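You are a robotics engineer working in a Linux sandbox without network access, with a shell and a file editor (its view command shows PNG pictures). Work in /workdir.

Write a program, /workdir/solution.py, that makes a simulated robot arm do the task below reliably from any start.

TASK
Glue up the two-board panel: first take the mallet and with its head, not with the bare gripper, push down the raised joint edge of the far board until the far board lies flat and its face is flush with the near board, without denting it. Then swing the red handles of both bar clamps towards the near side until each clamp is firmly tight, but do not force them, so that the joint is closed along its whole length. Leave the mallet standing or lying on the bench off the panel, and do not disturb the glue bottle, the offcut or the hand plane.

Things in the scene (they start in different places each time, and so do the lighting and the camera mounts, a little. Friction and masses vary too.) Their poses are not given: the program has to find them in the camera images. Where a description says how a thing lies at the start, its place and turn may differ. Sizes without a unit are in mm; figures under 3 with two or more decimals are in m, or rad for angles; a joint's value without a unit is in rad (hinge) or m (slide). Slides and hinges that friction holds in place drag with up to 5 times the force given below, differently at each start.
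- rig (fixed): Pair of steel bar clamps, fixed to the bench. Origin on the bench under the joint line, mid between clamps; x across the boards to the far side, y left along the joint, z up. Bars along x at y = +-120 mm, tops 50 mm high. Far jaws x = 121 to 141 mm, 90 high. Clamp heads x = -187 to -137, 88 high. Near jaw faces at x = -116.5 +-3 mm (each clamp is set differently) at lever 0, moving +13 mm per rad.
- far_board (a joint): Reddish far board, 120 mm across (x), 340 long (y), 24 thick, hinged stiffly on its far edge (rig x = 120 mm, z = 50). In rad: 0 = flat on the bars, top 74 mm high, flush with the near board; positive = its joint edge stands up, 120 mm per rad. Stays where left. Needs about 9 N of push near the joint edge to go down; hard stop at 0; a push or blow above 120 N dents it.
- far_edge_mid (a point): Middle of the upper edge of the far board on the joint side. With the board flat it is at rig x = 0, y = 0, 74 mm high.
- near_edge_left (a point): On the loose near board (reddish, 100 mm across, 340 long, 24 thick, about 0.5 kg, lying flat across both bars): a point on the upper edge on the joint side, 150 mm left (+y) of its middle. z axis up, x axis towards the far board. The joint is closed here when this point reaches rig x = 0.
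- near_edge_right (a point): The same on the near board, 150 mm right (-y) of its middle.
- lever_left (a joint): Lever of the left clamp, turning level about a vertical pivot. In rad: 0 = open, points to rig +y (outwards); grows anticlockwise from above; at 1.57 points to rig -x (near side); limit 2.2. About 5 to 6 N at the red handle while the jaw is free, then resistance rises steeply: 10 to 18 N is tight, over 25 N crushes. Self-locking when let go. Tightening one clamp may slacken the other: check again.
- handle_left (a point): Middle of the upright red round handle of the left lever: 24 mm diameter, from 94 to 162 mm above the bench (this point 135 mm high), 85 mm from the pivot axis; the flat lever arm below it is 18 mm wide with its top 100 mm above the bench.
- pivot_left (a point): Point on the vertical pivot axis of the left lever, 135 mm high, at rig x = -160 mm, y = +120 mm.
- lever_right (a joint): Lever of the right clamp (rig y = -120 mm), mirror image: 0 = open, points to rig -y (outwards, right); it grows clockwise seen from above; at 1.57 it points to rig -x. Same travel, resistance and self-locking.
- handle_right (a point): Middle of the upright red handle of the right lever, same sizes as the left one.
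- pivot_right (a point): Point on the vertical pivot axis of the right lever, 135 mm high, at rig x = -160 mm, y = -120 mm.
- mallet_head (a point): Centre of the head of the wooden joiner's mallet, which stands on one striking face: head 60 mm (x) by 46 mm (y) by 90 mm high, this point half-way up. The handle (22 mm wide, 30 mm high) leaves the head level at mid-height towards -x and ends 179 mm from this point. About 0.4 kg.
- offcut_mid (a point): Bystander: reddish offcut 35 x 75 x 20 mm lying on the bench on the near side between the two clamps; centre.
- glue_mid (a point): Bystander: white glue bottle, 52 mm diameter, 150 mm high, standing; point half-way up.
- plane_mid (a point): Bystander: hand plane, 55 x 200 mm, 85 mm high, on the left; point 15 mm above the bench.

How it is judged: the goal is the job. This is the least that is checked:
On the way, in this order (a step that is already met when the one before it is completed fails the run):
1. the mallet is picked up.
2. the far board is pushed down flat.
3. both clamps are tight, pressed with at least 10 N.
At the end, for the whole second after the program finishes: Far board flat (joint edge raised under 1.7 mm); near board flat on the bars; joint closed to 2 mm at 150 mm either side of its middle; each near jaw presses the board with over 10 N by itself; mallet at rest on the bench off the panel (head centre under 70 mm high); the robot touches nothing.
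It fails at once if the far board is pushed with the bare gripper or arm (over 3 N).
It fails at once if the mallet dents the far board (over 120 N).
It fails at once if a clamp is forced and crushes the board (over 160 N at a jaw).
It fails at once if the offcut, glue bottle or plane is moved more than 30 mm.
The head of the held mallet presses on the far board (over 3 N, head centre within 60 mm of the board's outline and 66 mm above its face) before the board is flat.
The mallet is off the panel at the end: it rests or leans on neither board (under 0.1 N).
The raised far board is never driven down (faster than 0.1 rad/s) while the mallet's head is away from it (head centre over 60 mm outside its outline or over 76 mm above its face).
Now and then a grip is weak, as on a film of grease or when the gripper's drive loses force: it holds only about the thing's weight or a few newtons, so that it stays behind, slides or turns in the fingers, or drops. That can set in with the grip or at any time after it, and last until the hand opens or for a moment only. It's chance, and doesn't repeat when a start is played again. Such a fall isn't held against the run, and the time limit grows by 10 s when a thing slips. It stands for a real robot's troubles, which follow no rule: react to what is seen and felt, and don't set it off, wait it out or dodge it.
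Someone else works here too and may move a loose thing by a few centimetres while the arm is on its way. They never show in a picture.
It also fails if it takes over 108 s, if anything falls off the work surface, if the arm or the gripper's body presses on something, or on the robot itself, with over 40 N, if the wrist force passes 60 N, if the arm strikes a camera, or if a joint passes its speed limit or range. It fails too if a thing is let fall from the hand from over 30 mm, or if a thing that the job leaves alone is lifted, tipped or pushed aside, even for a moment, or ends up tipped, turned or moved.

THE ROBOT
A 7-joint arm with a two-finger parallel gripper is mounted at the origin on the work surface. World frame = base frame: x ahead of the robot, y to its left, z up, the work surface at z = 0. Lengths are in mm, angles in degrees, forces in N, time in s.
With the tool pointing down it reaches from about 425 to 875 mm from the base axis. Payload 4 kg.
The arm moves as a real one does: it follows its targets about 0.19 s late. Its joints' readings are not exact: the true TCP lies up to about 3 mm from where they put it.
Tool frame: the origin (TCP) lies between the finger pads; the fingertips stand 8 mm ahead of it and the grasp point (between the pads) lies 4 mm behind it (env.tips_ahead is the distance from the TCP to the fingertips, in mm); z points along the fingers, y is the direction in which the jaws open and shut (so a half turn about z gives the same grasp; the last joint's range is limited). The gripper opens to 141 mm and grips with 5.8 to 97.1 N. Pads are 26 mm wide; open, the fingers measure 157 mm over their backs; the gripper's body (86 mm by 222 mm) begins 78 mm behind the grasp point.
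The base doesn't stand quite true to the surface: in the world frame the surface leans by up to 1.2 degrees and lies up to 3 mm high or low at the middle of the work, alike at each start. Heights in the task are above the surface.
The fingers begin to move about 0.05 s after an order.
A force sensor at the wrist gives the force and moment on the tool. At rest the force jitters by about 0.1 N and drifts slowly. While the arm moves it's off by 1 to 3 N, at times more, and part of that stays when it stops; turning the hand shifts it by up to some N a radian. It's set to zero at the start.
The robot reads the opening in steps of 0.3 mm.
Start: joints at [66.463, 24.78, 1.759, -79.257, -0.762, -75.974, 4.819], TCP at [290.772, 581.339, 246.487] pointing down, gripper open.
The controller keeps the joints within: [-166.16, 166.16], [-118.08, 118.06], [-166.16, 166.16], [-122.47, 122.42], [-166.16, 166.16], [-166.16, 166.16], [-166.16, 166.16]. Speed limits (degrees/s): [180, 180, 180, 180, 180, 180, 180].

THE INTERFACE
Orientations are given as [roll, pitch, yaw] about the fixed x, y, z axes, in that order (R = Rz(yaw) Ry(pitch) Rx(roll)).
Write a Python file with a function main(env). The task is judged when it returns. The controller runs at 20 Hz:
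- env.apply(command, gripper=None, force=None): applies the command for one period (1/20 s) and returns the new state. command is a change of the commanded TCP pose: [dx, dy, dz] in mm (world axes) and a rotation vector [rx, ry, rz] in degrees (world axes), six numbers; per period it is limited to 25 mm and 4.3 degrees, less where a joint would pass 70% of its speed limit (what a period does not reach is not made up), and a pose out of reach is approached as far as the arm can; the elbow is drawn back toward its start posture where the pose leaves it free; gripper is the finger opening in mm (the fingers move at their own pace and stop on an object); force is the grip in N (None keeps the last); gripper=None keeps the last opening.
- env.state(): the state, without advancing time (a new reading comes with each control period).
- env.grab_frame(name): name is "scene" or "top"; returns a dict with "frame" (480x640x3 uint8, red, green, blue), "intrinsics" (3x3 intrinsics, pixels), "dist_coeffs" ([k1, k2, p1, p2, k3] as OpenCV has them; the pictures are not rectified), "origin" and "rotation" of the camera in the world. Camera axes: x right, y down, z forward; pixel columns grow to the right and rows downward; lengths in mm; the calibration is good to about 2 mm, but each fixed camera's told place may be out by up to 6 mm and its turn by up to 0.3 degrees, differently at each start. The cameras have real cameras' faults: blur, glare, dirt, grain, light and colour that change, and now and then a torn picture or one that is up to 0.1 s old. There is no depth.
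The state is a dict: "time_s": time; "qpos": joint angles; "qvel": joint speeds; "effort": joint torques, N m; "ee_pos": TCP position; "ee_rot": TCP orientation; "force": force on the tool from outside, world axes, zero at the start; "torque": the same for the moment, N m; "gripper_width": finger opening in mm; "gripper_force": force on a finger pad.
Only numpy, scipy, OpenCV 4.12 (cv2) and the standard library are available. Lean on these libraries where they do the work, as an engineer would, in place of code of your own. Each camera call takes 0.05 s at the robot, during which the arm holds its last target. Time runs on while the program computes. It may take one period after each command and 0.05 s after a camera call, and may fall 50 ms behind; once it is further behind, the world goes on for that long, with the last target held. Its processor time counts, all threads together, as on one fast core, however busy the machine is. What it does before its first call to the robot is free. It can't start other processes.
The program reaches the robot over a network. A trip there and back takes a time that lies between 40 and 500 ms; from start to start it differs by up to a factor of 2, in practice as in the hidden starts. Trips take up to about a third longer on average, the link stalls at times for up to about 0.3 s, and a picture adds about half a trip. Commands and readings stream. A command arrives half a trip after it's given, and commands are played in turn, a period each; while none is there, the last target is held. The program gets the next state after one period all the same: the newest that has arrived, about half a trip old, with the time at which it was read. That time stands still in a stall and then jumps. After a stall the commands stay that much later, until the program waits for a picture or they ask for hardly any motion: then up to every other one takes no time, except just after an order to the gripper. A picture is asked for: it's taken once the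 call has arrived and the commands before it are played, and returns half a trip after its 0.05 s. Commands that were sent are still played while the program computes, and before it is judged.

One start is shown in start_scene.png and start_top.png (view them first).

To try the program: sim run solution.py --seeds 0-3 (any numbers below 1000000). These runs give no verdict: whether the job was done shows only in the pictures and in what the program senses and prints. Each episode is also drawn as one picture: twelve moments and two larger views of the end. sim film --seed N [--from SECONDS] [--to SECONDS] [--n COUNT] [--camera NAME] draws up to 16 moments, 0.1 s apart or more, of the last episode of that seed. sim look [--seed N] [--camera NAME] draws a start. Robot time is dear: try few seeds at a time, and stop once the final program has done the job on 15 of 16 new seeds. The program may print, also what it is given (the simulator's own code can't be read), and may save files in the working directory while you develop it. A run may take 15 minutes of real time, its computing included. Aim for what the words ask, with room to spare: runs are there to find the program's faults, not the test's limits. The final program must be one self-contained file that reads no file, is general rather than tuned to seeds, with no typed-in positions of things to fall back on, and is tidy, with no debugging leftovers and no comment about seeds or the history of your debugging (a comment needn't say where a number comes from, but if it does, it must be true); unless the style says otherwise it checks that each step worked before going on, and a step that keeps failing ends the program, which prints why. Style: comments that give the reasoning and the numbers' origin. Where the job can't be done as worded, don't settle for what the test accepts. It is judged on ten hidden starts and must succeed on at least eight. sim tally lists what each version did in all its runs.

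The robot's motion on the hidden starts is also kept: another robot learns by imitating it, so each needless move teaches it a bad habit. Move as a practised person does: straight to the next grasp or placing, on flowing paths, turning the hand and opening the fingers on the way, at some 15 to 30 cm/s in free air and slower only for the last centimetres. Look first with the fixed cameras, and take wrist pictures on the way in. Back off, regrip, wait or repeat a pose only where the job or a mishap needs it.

```bash
cd /workdir; ls -la; sim --help; nproc; python3 -V
```

View /workdir/start_scene.png

View /workdir/start_top.png

```text
total 704
drwxr-xr-x  3 agent agent   4096 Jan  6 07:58 .
drwxr-xr-x 23 root  root    4096 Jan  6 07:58 ..
drwxr-xr-x  2 agent agent   4096 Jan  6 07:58 pics
-rw-r--r--  1 agent agent 393709 Jan  1  1970 start_scene.png
-rw-r--r--  1 agent agent 308070 Jan  1  1970 start_top.png
usage: sim [-h] {run,look,film,tally} ...

positional arguments:
  {run,look,film,tally}

options:
  -h, --help            show this help message and exit
4
Python 3.13.15
```

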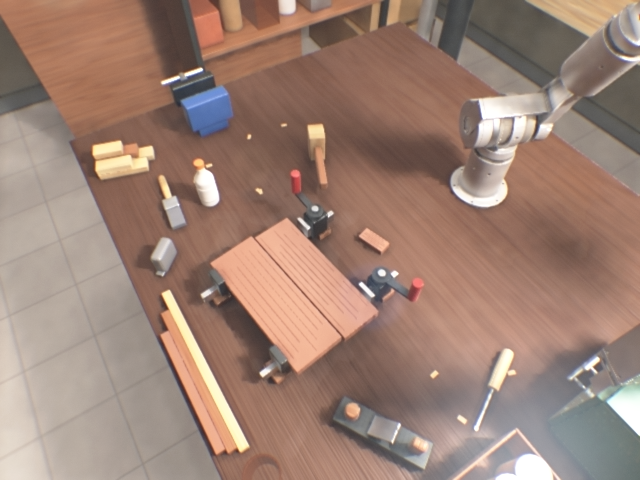

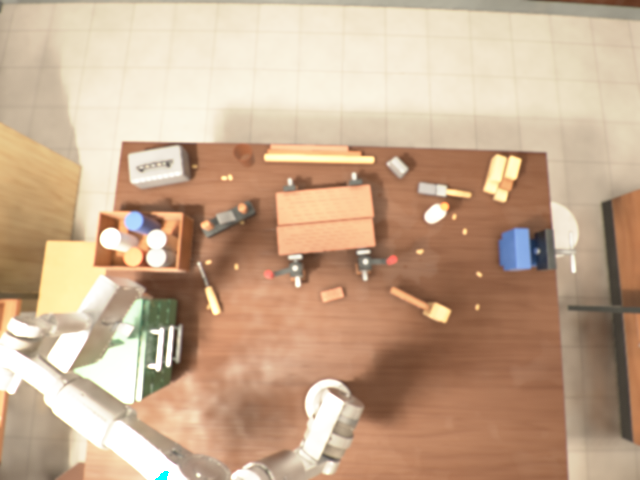

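```bash
cd /workdir; for c in run look film tally; do sim $c --help; done; ls pics; sim look --seed 1; sim look --seed 2 --camera top; ls pics
```

```text
usage: sim run [-h] [--seeds SEEDS] [--film] program

positional arguments:
  program

options:
  -h, --help     show this help message and exit
  --seeds SEEDS
  --film
usage: sim look [-h] [--seed SEED] [--camera CAMERA]

options:
  -h, --help       show this help message and exit
  --seed SEED
  --camera CAMERA
usage: sim film [-h] [--seed SEED] [--from START] [--to STOP] [--n N]
                [--camera CAMERA]

options:
  -h, --help       show this help message and exit
  --seed SEED
  --from START
  --to STOP
  --n N
  --camera CAMERA
usage: sim tally [-h] [program]

positional arguments:
  program

options:
  -h, --help  show this help message and exit
picture: /workdir/pics/look_1.png
picture: /workdir/pics/look_2.png
look_1.png
look_2.png
```

```bash
cd /workdir; mkdir -p data; cat > cap.py <<'E'
import pickle, time, numpy as np
def main(env):
    s=env.state()
    d={'state':s,'f':[]}
    for k in range(2):
        for n in ('scene','top'):
            f=env.grab_frame(n); f['name']=n; d['f'].append(f)
            print(n, env.state()['time_s'])
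    tag='%d'%(time.time_ns()//1000000%10**9)
    print(tag, s, [a for a in dir(env) if not a.startswith('__')], env.tips_ahead)
    for f in d['f'][:2]: print({k:v for k,v in f.items() if k!='frame'})
    pickle.dump(d,open('data/cap_%s.pkl'%tag,'wb'))
E
time sim run cap.py --seeds 0-7; ls data pics
```

```text
seed 0: ran (2.62 s)
  peaks (forces smoothed over 0.04 s; joint_speed as a share of its limit): {'wrist_N': 1.04, 'joint_speed': 0.01}
  printed:
    scene 0.2417
    top 0.5667
    scene 0.9
    top 1.225
    222469617 {'time_s': 0.0, 'qpos': array([ 66.63838826,  25.05708346,   1.95578774, -79.53306471,
            -0.75781776, -75.83650214,   4.93155182]), 'qvel': array([-0.09531306, -0.47702794, -0.26956802,  0.35381578, -0.47288278,
            0.64714828, -0.14669179]), 'effort': array([-1.42222149e+00, -3.38832969e+01, -2.09355464e+00,  1.47247352e+01,
           -1.49532604e+00, -1.90088713e-01,  2.99146483e-02]), 'ee_pos': array([286.70977803, 582.07408261, 241.13005322]), 'ee_rot': array([-179.94103387,    0.41892661,   63.66996533]), 'force': array([0., 0., 0.]), 'torque': array([-0.0026917 , -0.00174109, -0.00404874]), 'gripper_force': 0.0, 'gripper_width': 140.52900000000002} ['Unreachable', 'apply', 'grab_frame', 'state', 'tips_ahead'] 8.0
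    {'intrinsics': array([[435.75,   0.  , 321.75],
           [  0.  , 434.58, 248.39],
           [  0.  ,   0.  ,   1.  ]]), 'dist_coeffs': array([-0.05182,  0.05373,  0.00024,  0.00125, -0.01751]), 'origin': array([847.37523971, 470.68428706, 981.79968976]), 'rotation': array([-148.8557867 ,   -1.51522427,  148.69841909]), 'name': 'scene'}
    {'intrinsics': array([[334.        ,   0.        , 330.64285714],
           [  0.        , 334.        , 248.07142857],
           [  0.        ,   0.        ,   1.        ]]), 'dist_coeffs': array([-0.0295,  0.    ,  0.    ,  0.    ,  0.    ]), 'origin': array([ 388.53460133,    6.91610871, 1230.21439997]), 'rotation': array([-1.71140159e+02,  1.33471945e-01, -9.04187369e+01]), 'name': 'top'}
seed 1: ran (2.11 s)
  peaks (forces smoothed over 0.04 s; joint_speed as a share of its limit): {'wrist_N': 1.04, 'joint_speed': 0.01}
  printed:
    scene 0.1417
    top 0.35
    scene 0.5583
    top 0.7583
    222467961 {'time_s': 0.0, 'qpos': array([ 66.63862038,  25.05729618,   1.95546403, -79.53329576,
            -0.75775219, -75.83588817,   4.93109302]), 'qvel': array([-0.08568946, -0.45258746, -0.14400954,  0.41074849, -0.46462182,
            0.59719431, -0.12783742]), 'effort': array([-1.41886808e+00, -3.38583443e+01, -2.08155903e+00,  1.47544384e+01,
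           -1.47309863e+00, -1.80505185e-01,  2.95239584e-02]), 'ee_pos': array([286.71055214, 582.07535364, 241.12609054]), 'ee_rot': array([-179.94108154,    0.4187555 ,   63.67034847]), 'force': array([0., 0., 0.]), 'torque': array([ 0.00399534, -0.00914114,  0.0027045 ]), 'gripper_force': 0.0, 'gripper_width': 140.52900000000002} ['Unreachable', 'apply', 'grab_frame', 'state', 'tips_ahead'] 8.0
    {'intrinsics': array([[435.75,   0.  , 321.75],
           [  0.  , 434.58, 248.39],
           [  0.  ,   0.  ,   1.  ]]), 'dist_coeffs': array([-0.05182,  0.05373,  0.00024,  0.00125, -0.01751]), 'origin': array([849.40801344, 449.43304865, 943.2871866 ]), 'rotation': array([-149.158538  ,   -1.30920202,  146.57646779]), 'name': 'scene'}
    {'intrinsics': array([[334.        ,   0.        , 330.64285714],
           [  0.        , 334.        , 248.07142857],
           [  0.        ,   0.        ,   1.        ]]), 'dist_coeffs': array([-0.0295,  0.    ,  0.    ,  0.    ,  0.    ]), 'origin': array([ 371.44908793,   17.39880745, 1251.66052104]), 'rotation': array([-170.66133463,    0.47305488,  -91.1450979 ]), 'name': 'top'}
seed 2: ran (2.18 s)
  peaks (forces smoothed over 0.04 s; joint_speed as a share of its limit): {'wrist_N': 1.04, 'joint_speed': 0.01}
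  printed:
    scene 0.1667
    top 0.3917
    scene 0.6083
    top 0.825
    222467896 {'time_s': 0.0, 'qpos': array([ 66.63893281,  25.05730413,   1.95561332, -79.53308636,
            -0.75800473, -75.83570195,   4.93124771]), 'qvel': array([ 0.01152201, -0.42632982, -0.17562573,  0.30583778, -0.47274593,
            0.5636147 , -0.14818051]), 'effort': array([-1.42267165e+00, -3.38812479e+01, -2.11885260e+00,  1.47244630e+01,
           -1.48849003e+00, -1.88395219e-01,  2.92451771e-03]), 'ee_pos': array([286.70856501, 582.07989574, 241.12766009]), 'ee_rot': array([-179.94123014,    0.41835156,   63.67070059]), 'force': array([0., 0., 0.]), 'torque': array([ 0.00100621,  0.00524947, -0.00285906]), 'gripper_force': 0.0, 'gripper_width': 140.52900000000002} ['Unreachable', 'apply', 'grab_frame', 'state', 'tips_ahead'] 8.0
    {'intrinsics': array([[435.75,   0.  , 321.75],
           [  0.  , 434.58, 248.39],
           [  0.  ,   0.  ,   1.  ]]), 'dist_coeffs': array([-0.05182,  0.05373,  0.00024,  0.00125, -0.01751]), 'origin': array([866.39849656, 476.90211666, 967.21588479]), 'rotation': array([-147.76110622,   -0.33080074,  147.62578632]), 'name': 'scene'}
    {'intrinsics': array([[334.        ,   0.        , 330.64285714],
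           [  0.        , 334.        , 248.07142857],
           [  0.        ,   0.        ,   1.        ]]), 'dist_coeffs': array([-0.0295,  0.    ,  0.    ,  0.    ,  0.    ]), 'origin': array([ 382.98199667,   34.33199678, 1256.8143898 ]), 'rotation': array([-170.93508532,   -1.32162213,  -89.14617088]), 'name': 'top'}
seed 3: ran (2.18 s)
  peaks (forces smoothed over 0.04 s; joint_speed as a share of its limit): {'wrist_N': 1.04, 'joint_speed': 0.01}
  printed:
    scene 0.1583
    top 0.3833
    scene 0.6
    top 0.825
    222469508 {'time_s': 0.0, 'qpos': array([ 66.63870769,  25.05726236,   1.95538148, -79.53311274,
            -0.75743978, -75.83601047,   4.93132091]), 'qvel': array([-0.02283022, -0.41334131, -0.22805212,  0.32116056, -0.50462986,
            0.50719761, -0.15676272]), 'effort': array([ -1.3973383 , -33.87059233,  -2.10582514,  14.70167503,
            -1.48913875,  -0.17391213,   0.03473166]), 'ee_pos': array([286.70890976, 582.07661534, 241.12763247]), 'ee_rot': array([-179.94081053,    0.41868574,   63.67005403]), 'force': array([0., 0., 0.]), 'torque': array([-0.00265907, -0.00369659, -0.00565272]), 'gripper_force': 0.0, 'gripper_width': 140.52900000000002} ['Unreachable', 'apply', 'grab_frame', 'state', 'tips_ahead'] 8.0
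    {'intrinsics': array([[435.75,   0.  , 321.75],
           [  0.  , 434.58, 248.39],
           [  0.  ,   0.  ,   1.  ]]), 'dist_coeffs': array([-0.05182,  0.05373,  0.00024,  0.00125, -0.01751]), 'origin': array([865.64705679, 461.45609938, 968.44059773]), 'rotation': array([-148.40336748,   -0.78755387,  147.52527828]), 'name': 'scene'}
    {'intrinsics': array([[334.        ,   0.        , 330.64285714],
           [  0.        , 334.        , 248.07142857],
           [  0.        ,   0.        ,   1.        ]]), 'dist_coeffs': array([-0.0295,  0.    ,  0.    ,  0.    ,  0.    ]), 'origin': array([ 396.02647266,   17.53059127, 1257.39574687]), 'rotation': array([-172.64230085,    0.65814592,  -88.68195241]), 'name': 'top'}
seed 4: ran (2.2 s)
  peaks (forces smoothed over 0.04 s; joint_speed as a share of its limit): {'wrist_N': 1.04, 'joint_speed': 0.01}
  printed:
    scene 0.1583
    top 0.3917
    scene 0.6083
    top 0.8417
    222475193 {'time_s': 0.0, 'qpos': array([ 66.63867508,  25.05730596,   1.95554778, -79.53292662,
            -0.75770377, -75.8360263 ,   4.93081719]), 'qvel': array([-0.04853013, -0.47899698, -0.24527784,  0.36933675, -0.47938949,
            0.53405738, -0.15693335]), 'effort': array([-1.41371699e+00, -3.39014421e+01, -2.11494362e+00,  1.47290390e+01,
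           -1.50048997e+00, -1.55545692e-01, -3.12023497e-03]), 'ee_pos': array([286.70981639, 582.07816634, 241.12863107]), 'ee_rot': array([-179.9409793 ,    0.41854063,   63.67073831]), 'force': array([0., 0., 0.]), 'torque': array([ 0.01049946, -0.00754115,  0.01127522]), 'gripper_force': 0.0, 'gripper_width': 140.52900000000002} ['Unreachable', 'apply', 'grab_frame', 'state', 'tips_ahead'] 8.0
    {'intrinsics': array([[435.75,   0.  , 321.75],
           [  0.  , 434.58, 248.39],
           [  0.  ,   0.  ,   1.  ]]), 'dist_coeffs': array([-0.05182,  0.05373,  0.00024,  0.00125, -0.01751]), 'origin': array([863.21280345, 486.54017648, 968.23510418]), 'rotation': array([-147.55204904,   -0.89528985,  145.57117599]), 'name': 'scene'}
    {'intrinsics': array([[334.        ,   0.        , 330.64285714],
           [  0.        , 334.        , 248.07142857],
           [  0.        ,   0.        ,   1.        ]]), 'dist_coeffs': array([-0.0295,  0.    ,  0.    ,  0.    ,  0.    ]), 'origin': array([ 372.57144881,    4.28173991, 1254.9724081 ]), 'rotation': array([-170.55804201,    1.03040085,  -89.34072528]), 'name': 'top'}
seed 5: ran (2.15 s)
  peaks (forces smoothed over 0.04 s; joint_speed as a share of its limit): {'wrist_N': 1.04, 'joint_speed': 0.01}
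  printed:
    scene 0.1583
    top 0.3667
    scene 0.575
    top 0.8
    222475226 {'time_s': 0.0, 'qpos': array([ 66.63872517,  25.05705983,   1.95548742, -79.53346672,
            -0.75765968, -75.83631796,   4.93074689]), 'qvel': array([-0.06178161, -0.50810893, -0.19505235,  0.35278987, -0.47562138,
            0.46423788, -0.19508948]), 'effort': array([ -1.40330934, -33.90750269,  -2.09207421,  14.69018952,
            -1.50499272,  -0.19459214,   0.04009741]), 'ee_pos': array([286.7072663 , 582.07244397, 241.12740875]), 'ee_rot': array([-179.94101874,    0.4191259 ,   63.67080092]), 'force': array([0., 0., 0.]), 'torque': array([-0.00088732,  0.00237509,  0.00380729]), 'gripper_force': 0.0, 'gripper_width': 140.52900000000002} ['Unreachable', 'apply', 'grab_frame', 'state', 'tips_ahead'] 8.0
    {'intrinsics': array([[435.75,   0.  , 321.75],
           [  0.  , 434.58, 248.39],
           [  0.  ,   0.  ,   1.  ]]), 'dist_coeffs': array([-0.05182,  0.05373,  0.00024,  0.00125, -0.01751]), 'origin': array([853.42567591, 458.53953123, 967.49940671]), 'rotation': array([-148.68874748,   -1.86933993,  150.80869926]), 'name': 'scene'}
    {'intrinsics': array([[334.        ,   0.        , 330.64285714],
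           [  0.        , 334.        , 248.07142857],
           [  0.        ,   0.        ,   1.        ]]), 'dist_coeffs': array([-0.0295,  0.    ,  0.    ,  0.    ,  0.    ]), 'origin': array([ 381.22408716,   29.28000055, 1242.57721883]), 'rotation': array([-171.36916811,   -0.72573858,  -90.90359789]), 'name': 'top'}
seed 6: ran (2.27 s)
  peaks (forces smoothed over 0.04 s; joint_speed as a share of its limit): {'wrist_N': 1.04, 'joint_speed': 0.01}
  printed:
    scene 0.175
    top 0.4167
    scene 0.6583
    top 0.9
    222476868 {'time_s': 0.0, 'qpos': array([ 66.63836741,  25.0570217 ,   1.95547904, -79.53321232,
            -0.75808187, -75.83574201,   4.9311485 ]), 'qvel': array([-0.02516398, -0.48414891, -0.23606581,  0.37420459, -0.49123526,
            0.53003664, -0.15070099]), 'effort': array([-1.39255601e+00, -3.38596373e+01, -2.09248974e+00,  1.47292114e+01,
           -1.51601862e+00, -1.75604873e-01,  1.21025729e-02]), 'ee_pos': array([286.71544628, 582.07499584, 241.13008905]), 'ee_rot': array([-179.94135982,    0.41822545,   63.6701331 ]), 'force': array([0., 0., 0.]), 'torque': array([0.00461917, 0.00168097, 0.0021424 ]), 'gripper_force': 0.0, 'gripper_width': 140.52900000000002} ['Unreachable', 'apply', 'grab_frame', 'state', 'tips_ahead'] 8.0
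    {'intrinsics': array([[435.75,   0.  , 321.75],
           [  0.  , 434.58, 248.39],
           [  0.  ,   0.  ,   1.  ]]), 'dist_coeffs': array([-0.05182,  0.05373,  0.00024,  0.00125, -0.01751]), 'origin': array([848.88959505, 464.91737178, 974.284936  ]), 'rotation': array([-149.28243659,   -1.06852176,  147.66581089]), 'name': 'scene'}
    {'intrinsics': array([[334.        ,   0.        , 330.64285714],
           [  0.        , 334.        , 248.07142857],
           [  0.        ,   0.        ,   1.        ]]), 'dist_coeffs': array([-0.0295,  0.    ,  0.    ,  0.    ,  0.    ]), 'origin': array([ 408.43195981,    3.27338132, 1244.33825064]), 'rotation': array([-1.72062564e+02,  6.25399616e-02, -8.92751532e+01]), 'name': 'top'}
seed 7: ran (2.28 s)
  peaks (forces smoothed over 0.04 s; joint_speed as a share of its limit): {'wrist_N': 1.04, 'joint_speed': 0.01}
  printed:
    scene 0.1833
    top 0.4167
    scene 0.675
    top 0.925
    222476529 {'time_s': 0.0, 'qpos': array([ 66.63845247,  25.05731387,   1.95542958, -79.53355586,
            -0.7577019 , -75.83624279,   4.9311363 ]), 'qvel': array([-0.02652335, -0.44399563, -0.16105822,  0.31609927, -0.48037866,
            0.57298678, -0.1815779 ]), 'effort': array([-1.37102133e+00, -3.38985502e+01, -2.13398969e+00,  1.47523024e+01,
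           -1.50232463e+00, -2.16915250e-01,  3.17486081e-02]), 'ee_pos': array([286.71067377, 582.07042937, 241.12394941]), 'ee_rot': array([-179.94110083,    0.41938914,   63.67009761]), 'force': array([0., 0., 0.]), 'torque': array([-0.0056385 ,  0.00377602,  0.01022948]), 'gripper_force': 0.0, 'gripper_width': 140.52900000000002} ['Unreachable', 'apply', 'grab_frame', 'state', 'tips_ahead'] 8.0
    {'intrinsics': array([[435.75,   0.  , 321.75],
           [  0.  , 434.58, 248.39],
           [  0.  ,   0.  ,   1.  ]]), 'dist_coeffs': array([-0.05182,  0.05373,  0.00024,  0.00125, -0.01751]), 'origin': array([840.8523417 , 453.66801283, 942.81310849]), 'rotation': array([-148.21054625,   -0.43324276,  148.29422998]), 'name': 'scene'}
    {'intrinsics': array([[334.        ,   0.        , 330.64285714],
           [  0.        , 334.        , 248.07142857],
           [  0.        ,   0.        ,   1.        ]]), 'dist_coeffs': array([-0.0295,  0.    ,  0.    ,  0.    ,  0.    ]), 'origin': array([ 367.92938243,    8.03924439, 1235.70356969]), 'rotation': array([-170.38481209,    0.94440923,  -88.32695539]), 'name': 'top'}
8 run
data:
cap_222467896.pkl
cap_222467961.pkl
cap_222469508.pkl
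cap_222469617.pkl
cap_222475193.pkl
cap_222475226.pkl
cap_222476529.pkl
cap_222476868.pkl

pics:
look_1.png
look_2.png

real	0m15.592s
user	0m0.035s
sys	0m0.000s
```

```bash
cd /workdir; cat > mont.py <<'E'
import pickle,glob,cv2,numpy as np
fs=sorted(glob.glob('data/cap_*.pkl'))
D=[pickle.load(open(f,'rb')) for f in fs]
a=[cv2.resize(d['f'][0]['frame'][80:440,120:520],None,fx=1.25,fy=1.25,interpolation=cv2.INTER_CUBIC) for d in D]
b=[cv2.resize(d['f'][1]['frame'][150:375,230:480],None,fx=2,fy=2,interpolation=cv2.INTER_CUBIC) for d in D]
for n,x in (('a',a),('b',b)):
    cv2.imwrite('pics/m_%s.png'%n,np.vstack([np.hstack(x[:4]),np.hstack(x[4:8])])[...,::-1])
E
python3 mont.py
```

View /workdir/pics/m_a.png

View /workdir/pics/m_b.png

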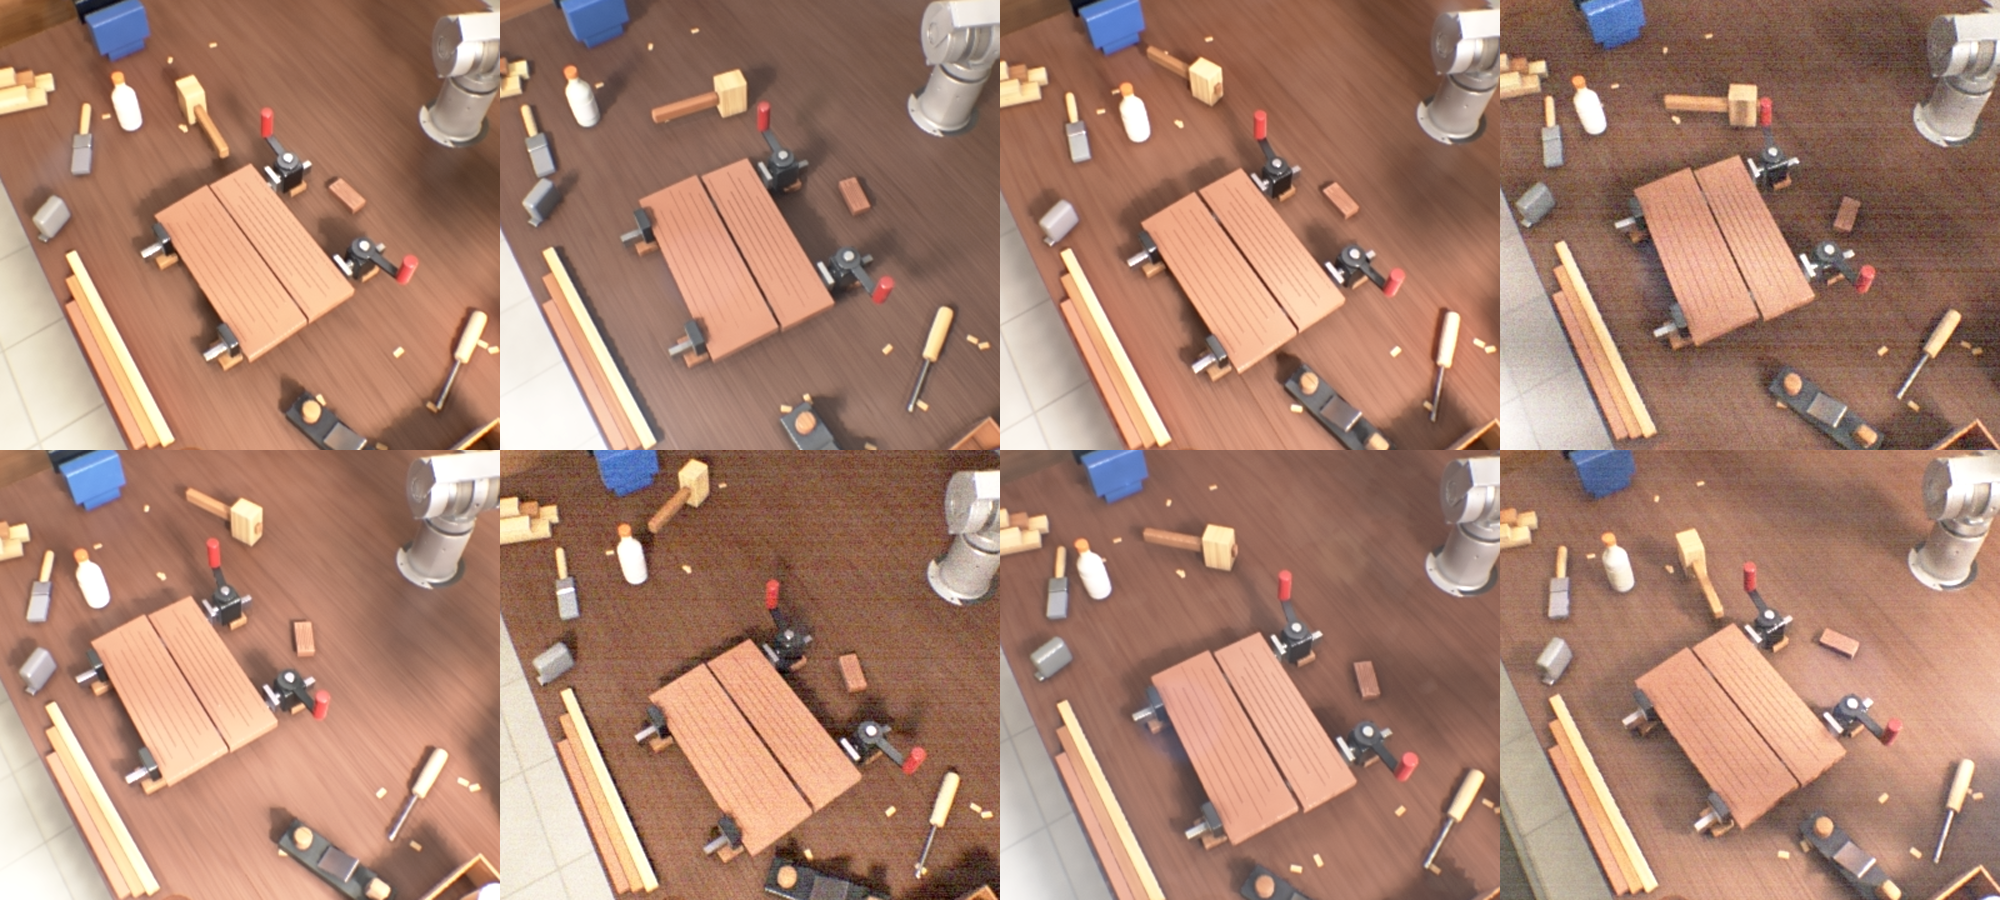

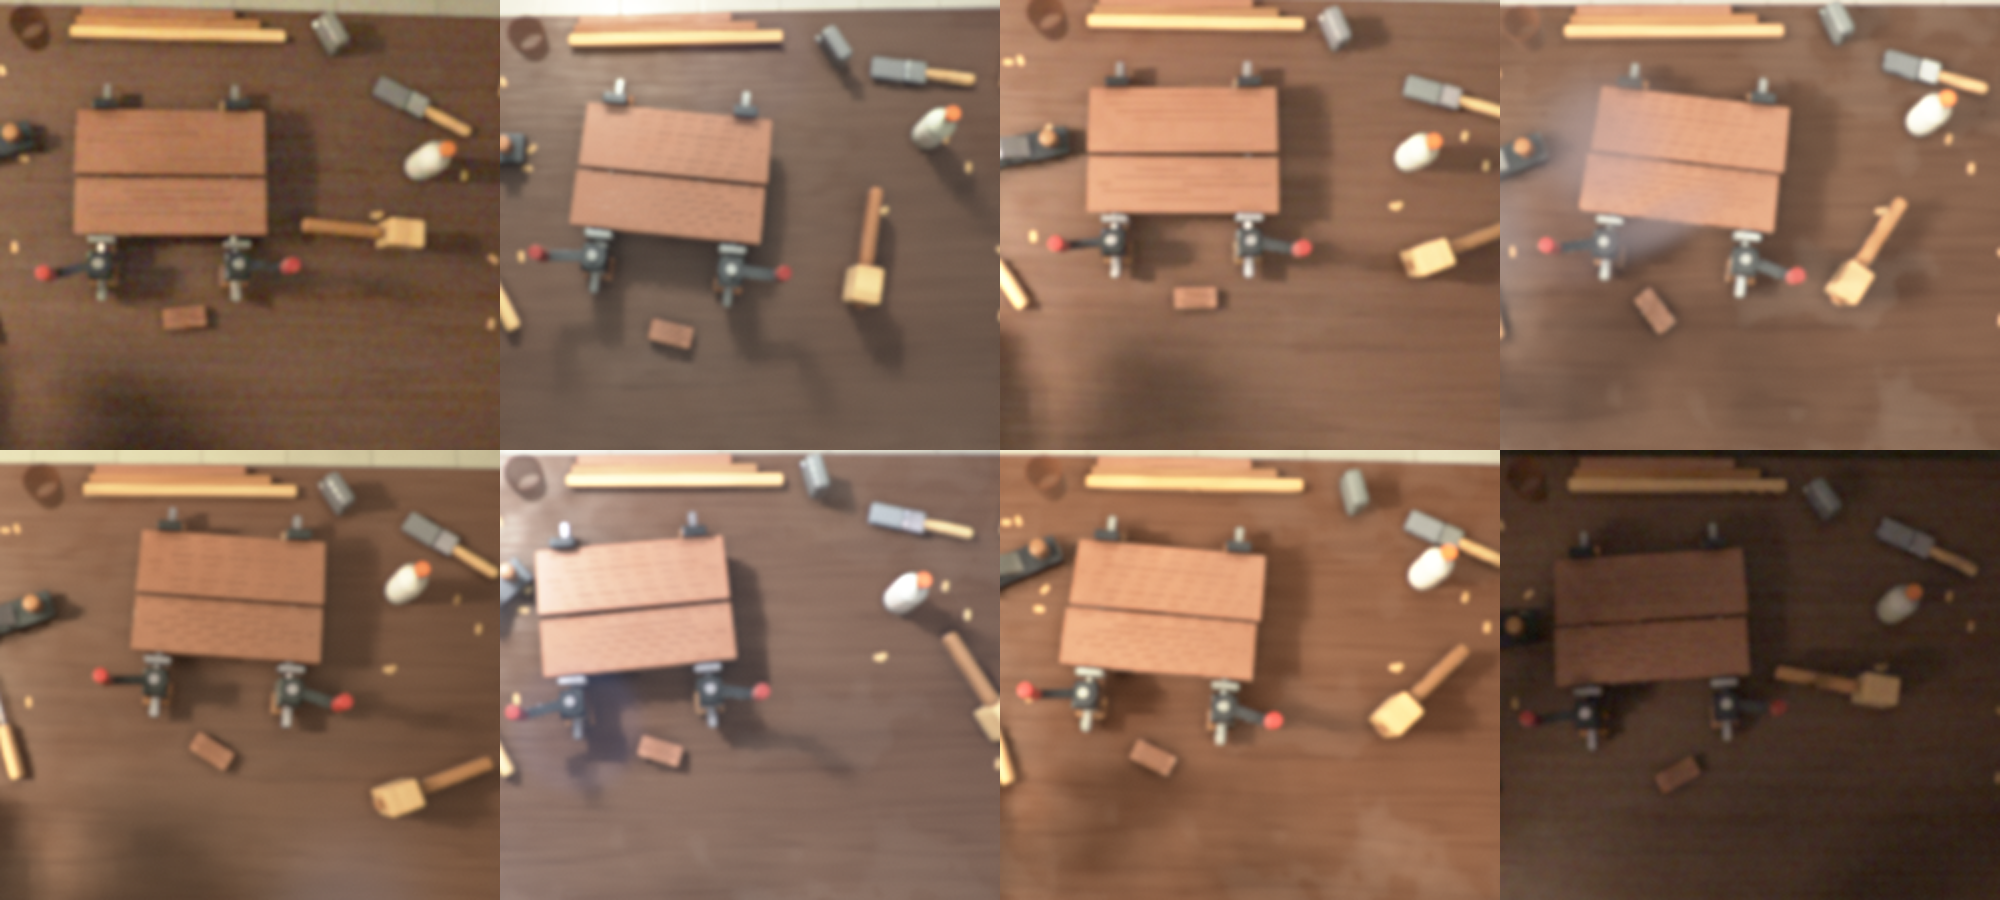

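```bash
cd /workdir; sed -i 's/^    print(tag.*/    print(tag)/; /for f in d/d; /print(n, env/d' cap.py; sim run cap.py --seeds 8-31 | grep -E "seed|^    [0-9]" | paste - - | head -30; cat > z.py <<'E'
import pickle,glob,cv2,numpy as np
fs=sorted(glob.glob('data/cap_*.pkl'))
D=[pickle.load(open(f,'rb')) for f in fs]
d=D[1]
cv2.imwrite('pics/z.png',cv2.resize(d['f'][0]['frame'][110:390,190:470],None,fx=5,fy=5,interpolation=cv2.INTER_CUBIC)[...,::-1])
a=[cv2.resize(d['f'][0]['frame'][40:400,140:500],None,fx=.92,fy=.92,interpolation=cv2.INTER_CUBIC) for d in D[8:]]
cv2.imwrite('pics/m_a.png',np.vstack([np.hstack(a[i:i+6]) for i in range(0,24,6)])[...,::-1])
E
python3 z.py
```

View /workdir/pics/z.png

View /workdir/pics/m_a.png

```text
seed 8: ran (2.5 s)	    222565724
seed 9: ran (2.57 s)	    222565565
seed 10: ran (2.27 s)	    222565579
seed 11: ran (2.33 s)	    222565553
seed 12: ran (2.53 s)	    222573618
seed 13: ran (2.32 s)	    222572911
seed 14: ran (2.13 s)	    222572764
seed 15: ran (2.22 s)	    222572781
seed 16: ran (2.13 s)	    222580067
seed 17: ran (2.59 s)	    222580416
seed 18: ran (2.28 s)	    222580254
seed 19: ran (2.66 s)	    222582230
seed 20: ran (2.28 s)	    222587371
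seed 21: ran (2.13 s)	    222588117
seed 22: ran (2.16 s)	    222586909
seed 23: ran (2.51 s)	    222589606
seed 24: ran (2.24 s)	    222594171
seed 25: ran (2.63 s)	    222595213
seed 26: ran (2.4 s)	    222595694
seed 27: ran (2.43 s)	    222597320
seed 28: ran (2.41 s)	    222601348
seed 29: ran (2.23 s)	    222602014
seed 30: ran (2.56 s)	    222602727
seed 31: ran (2.37 s)	    222604354
```

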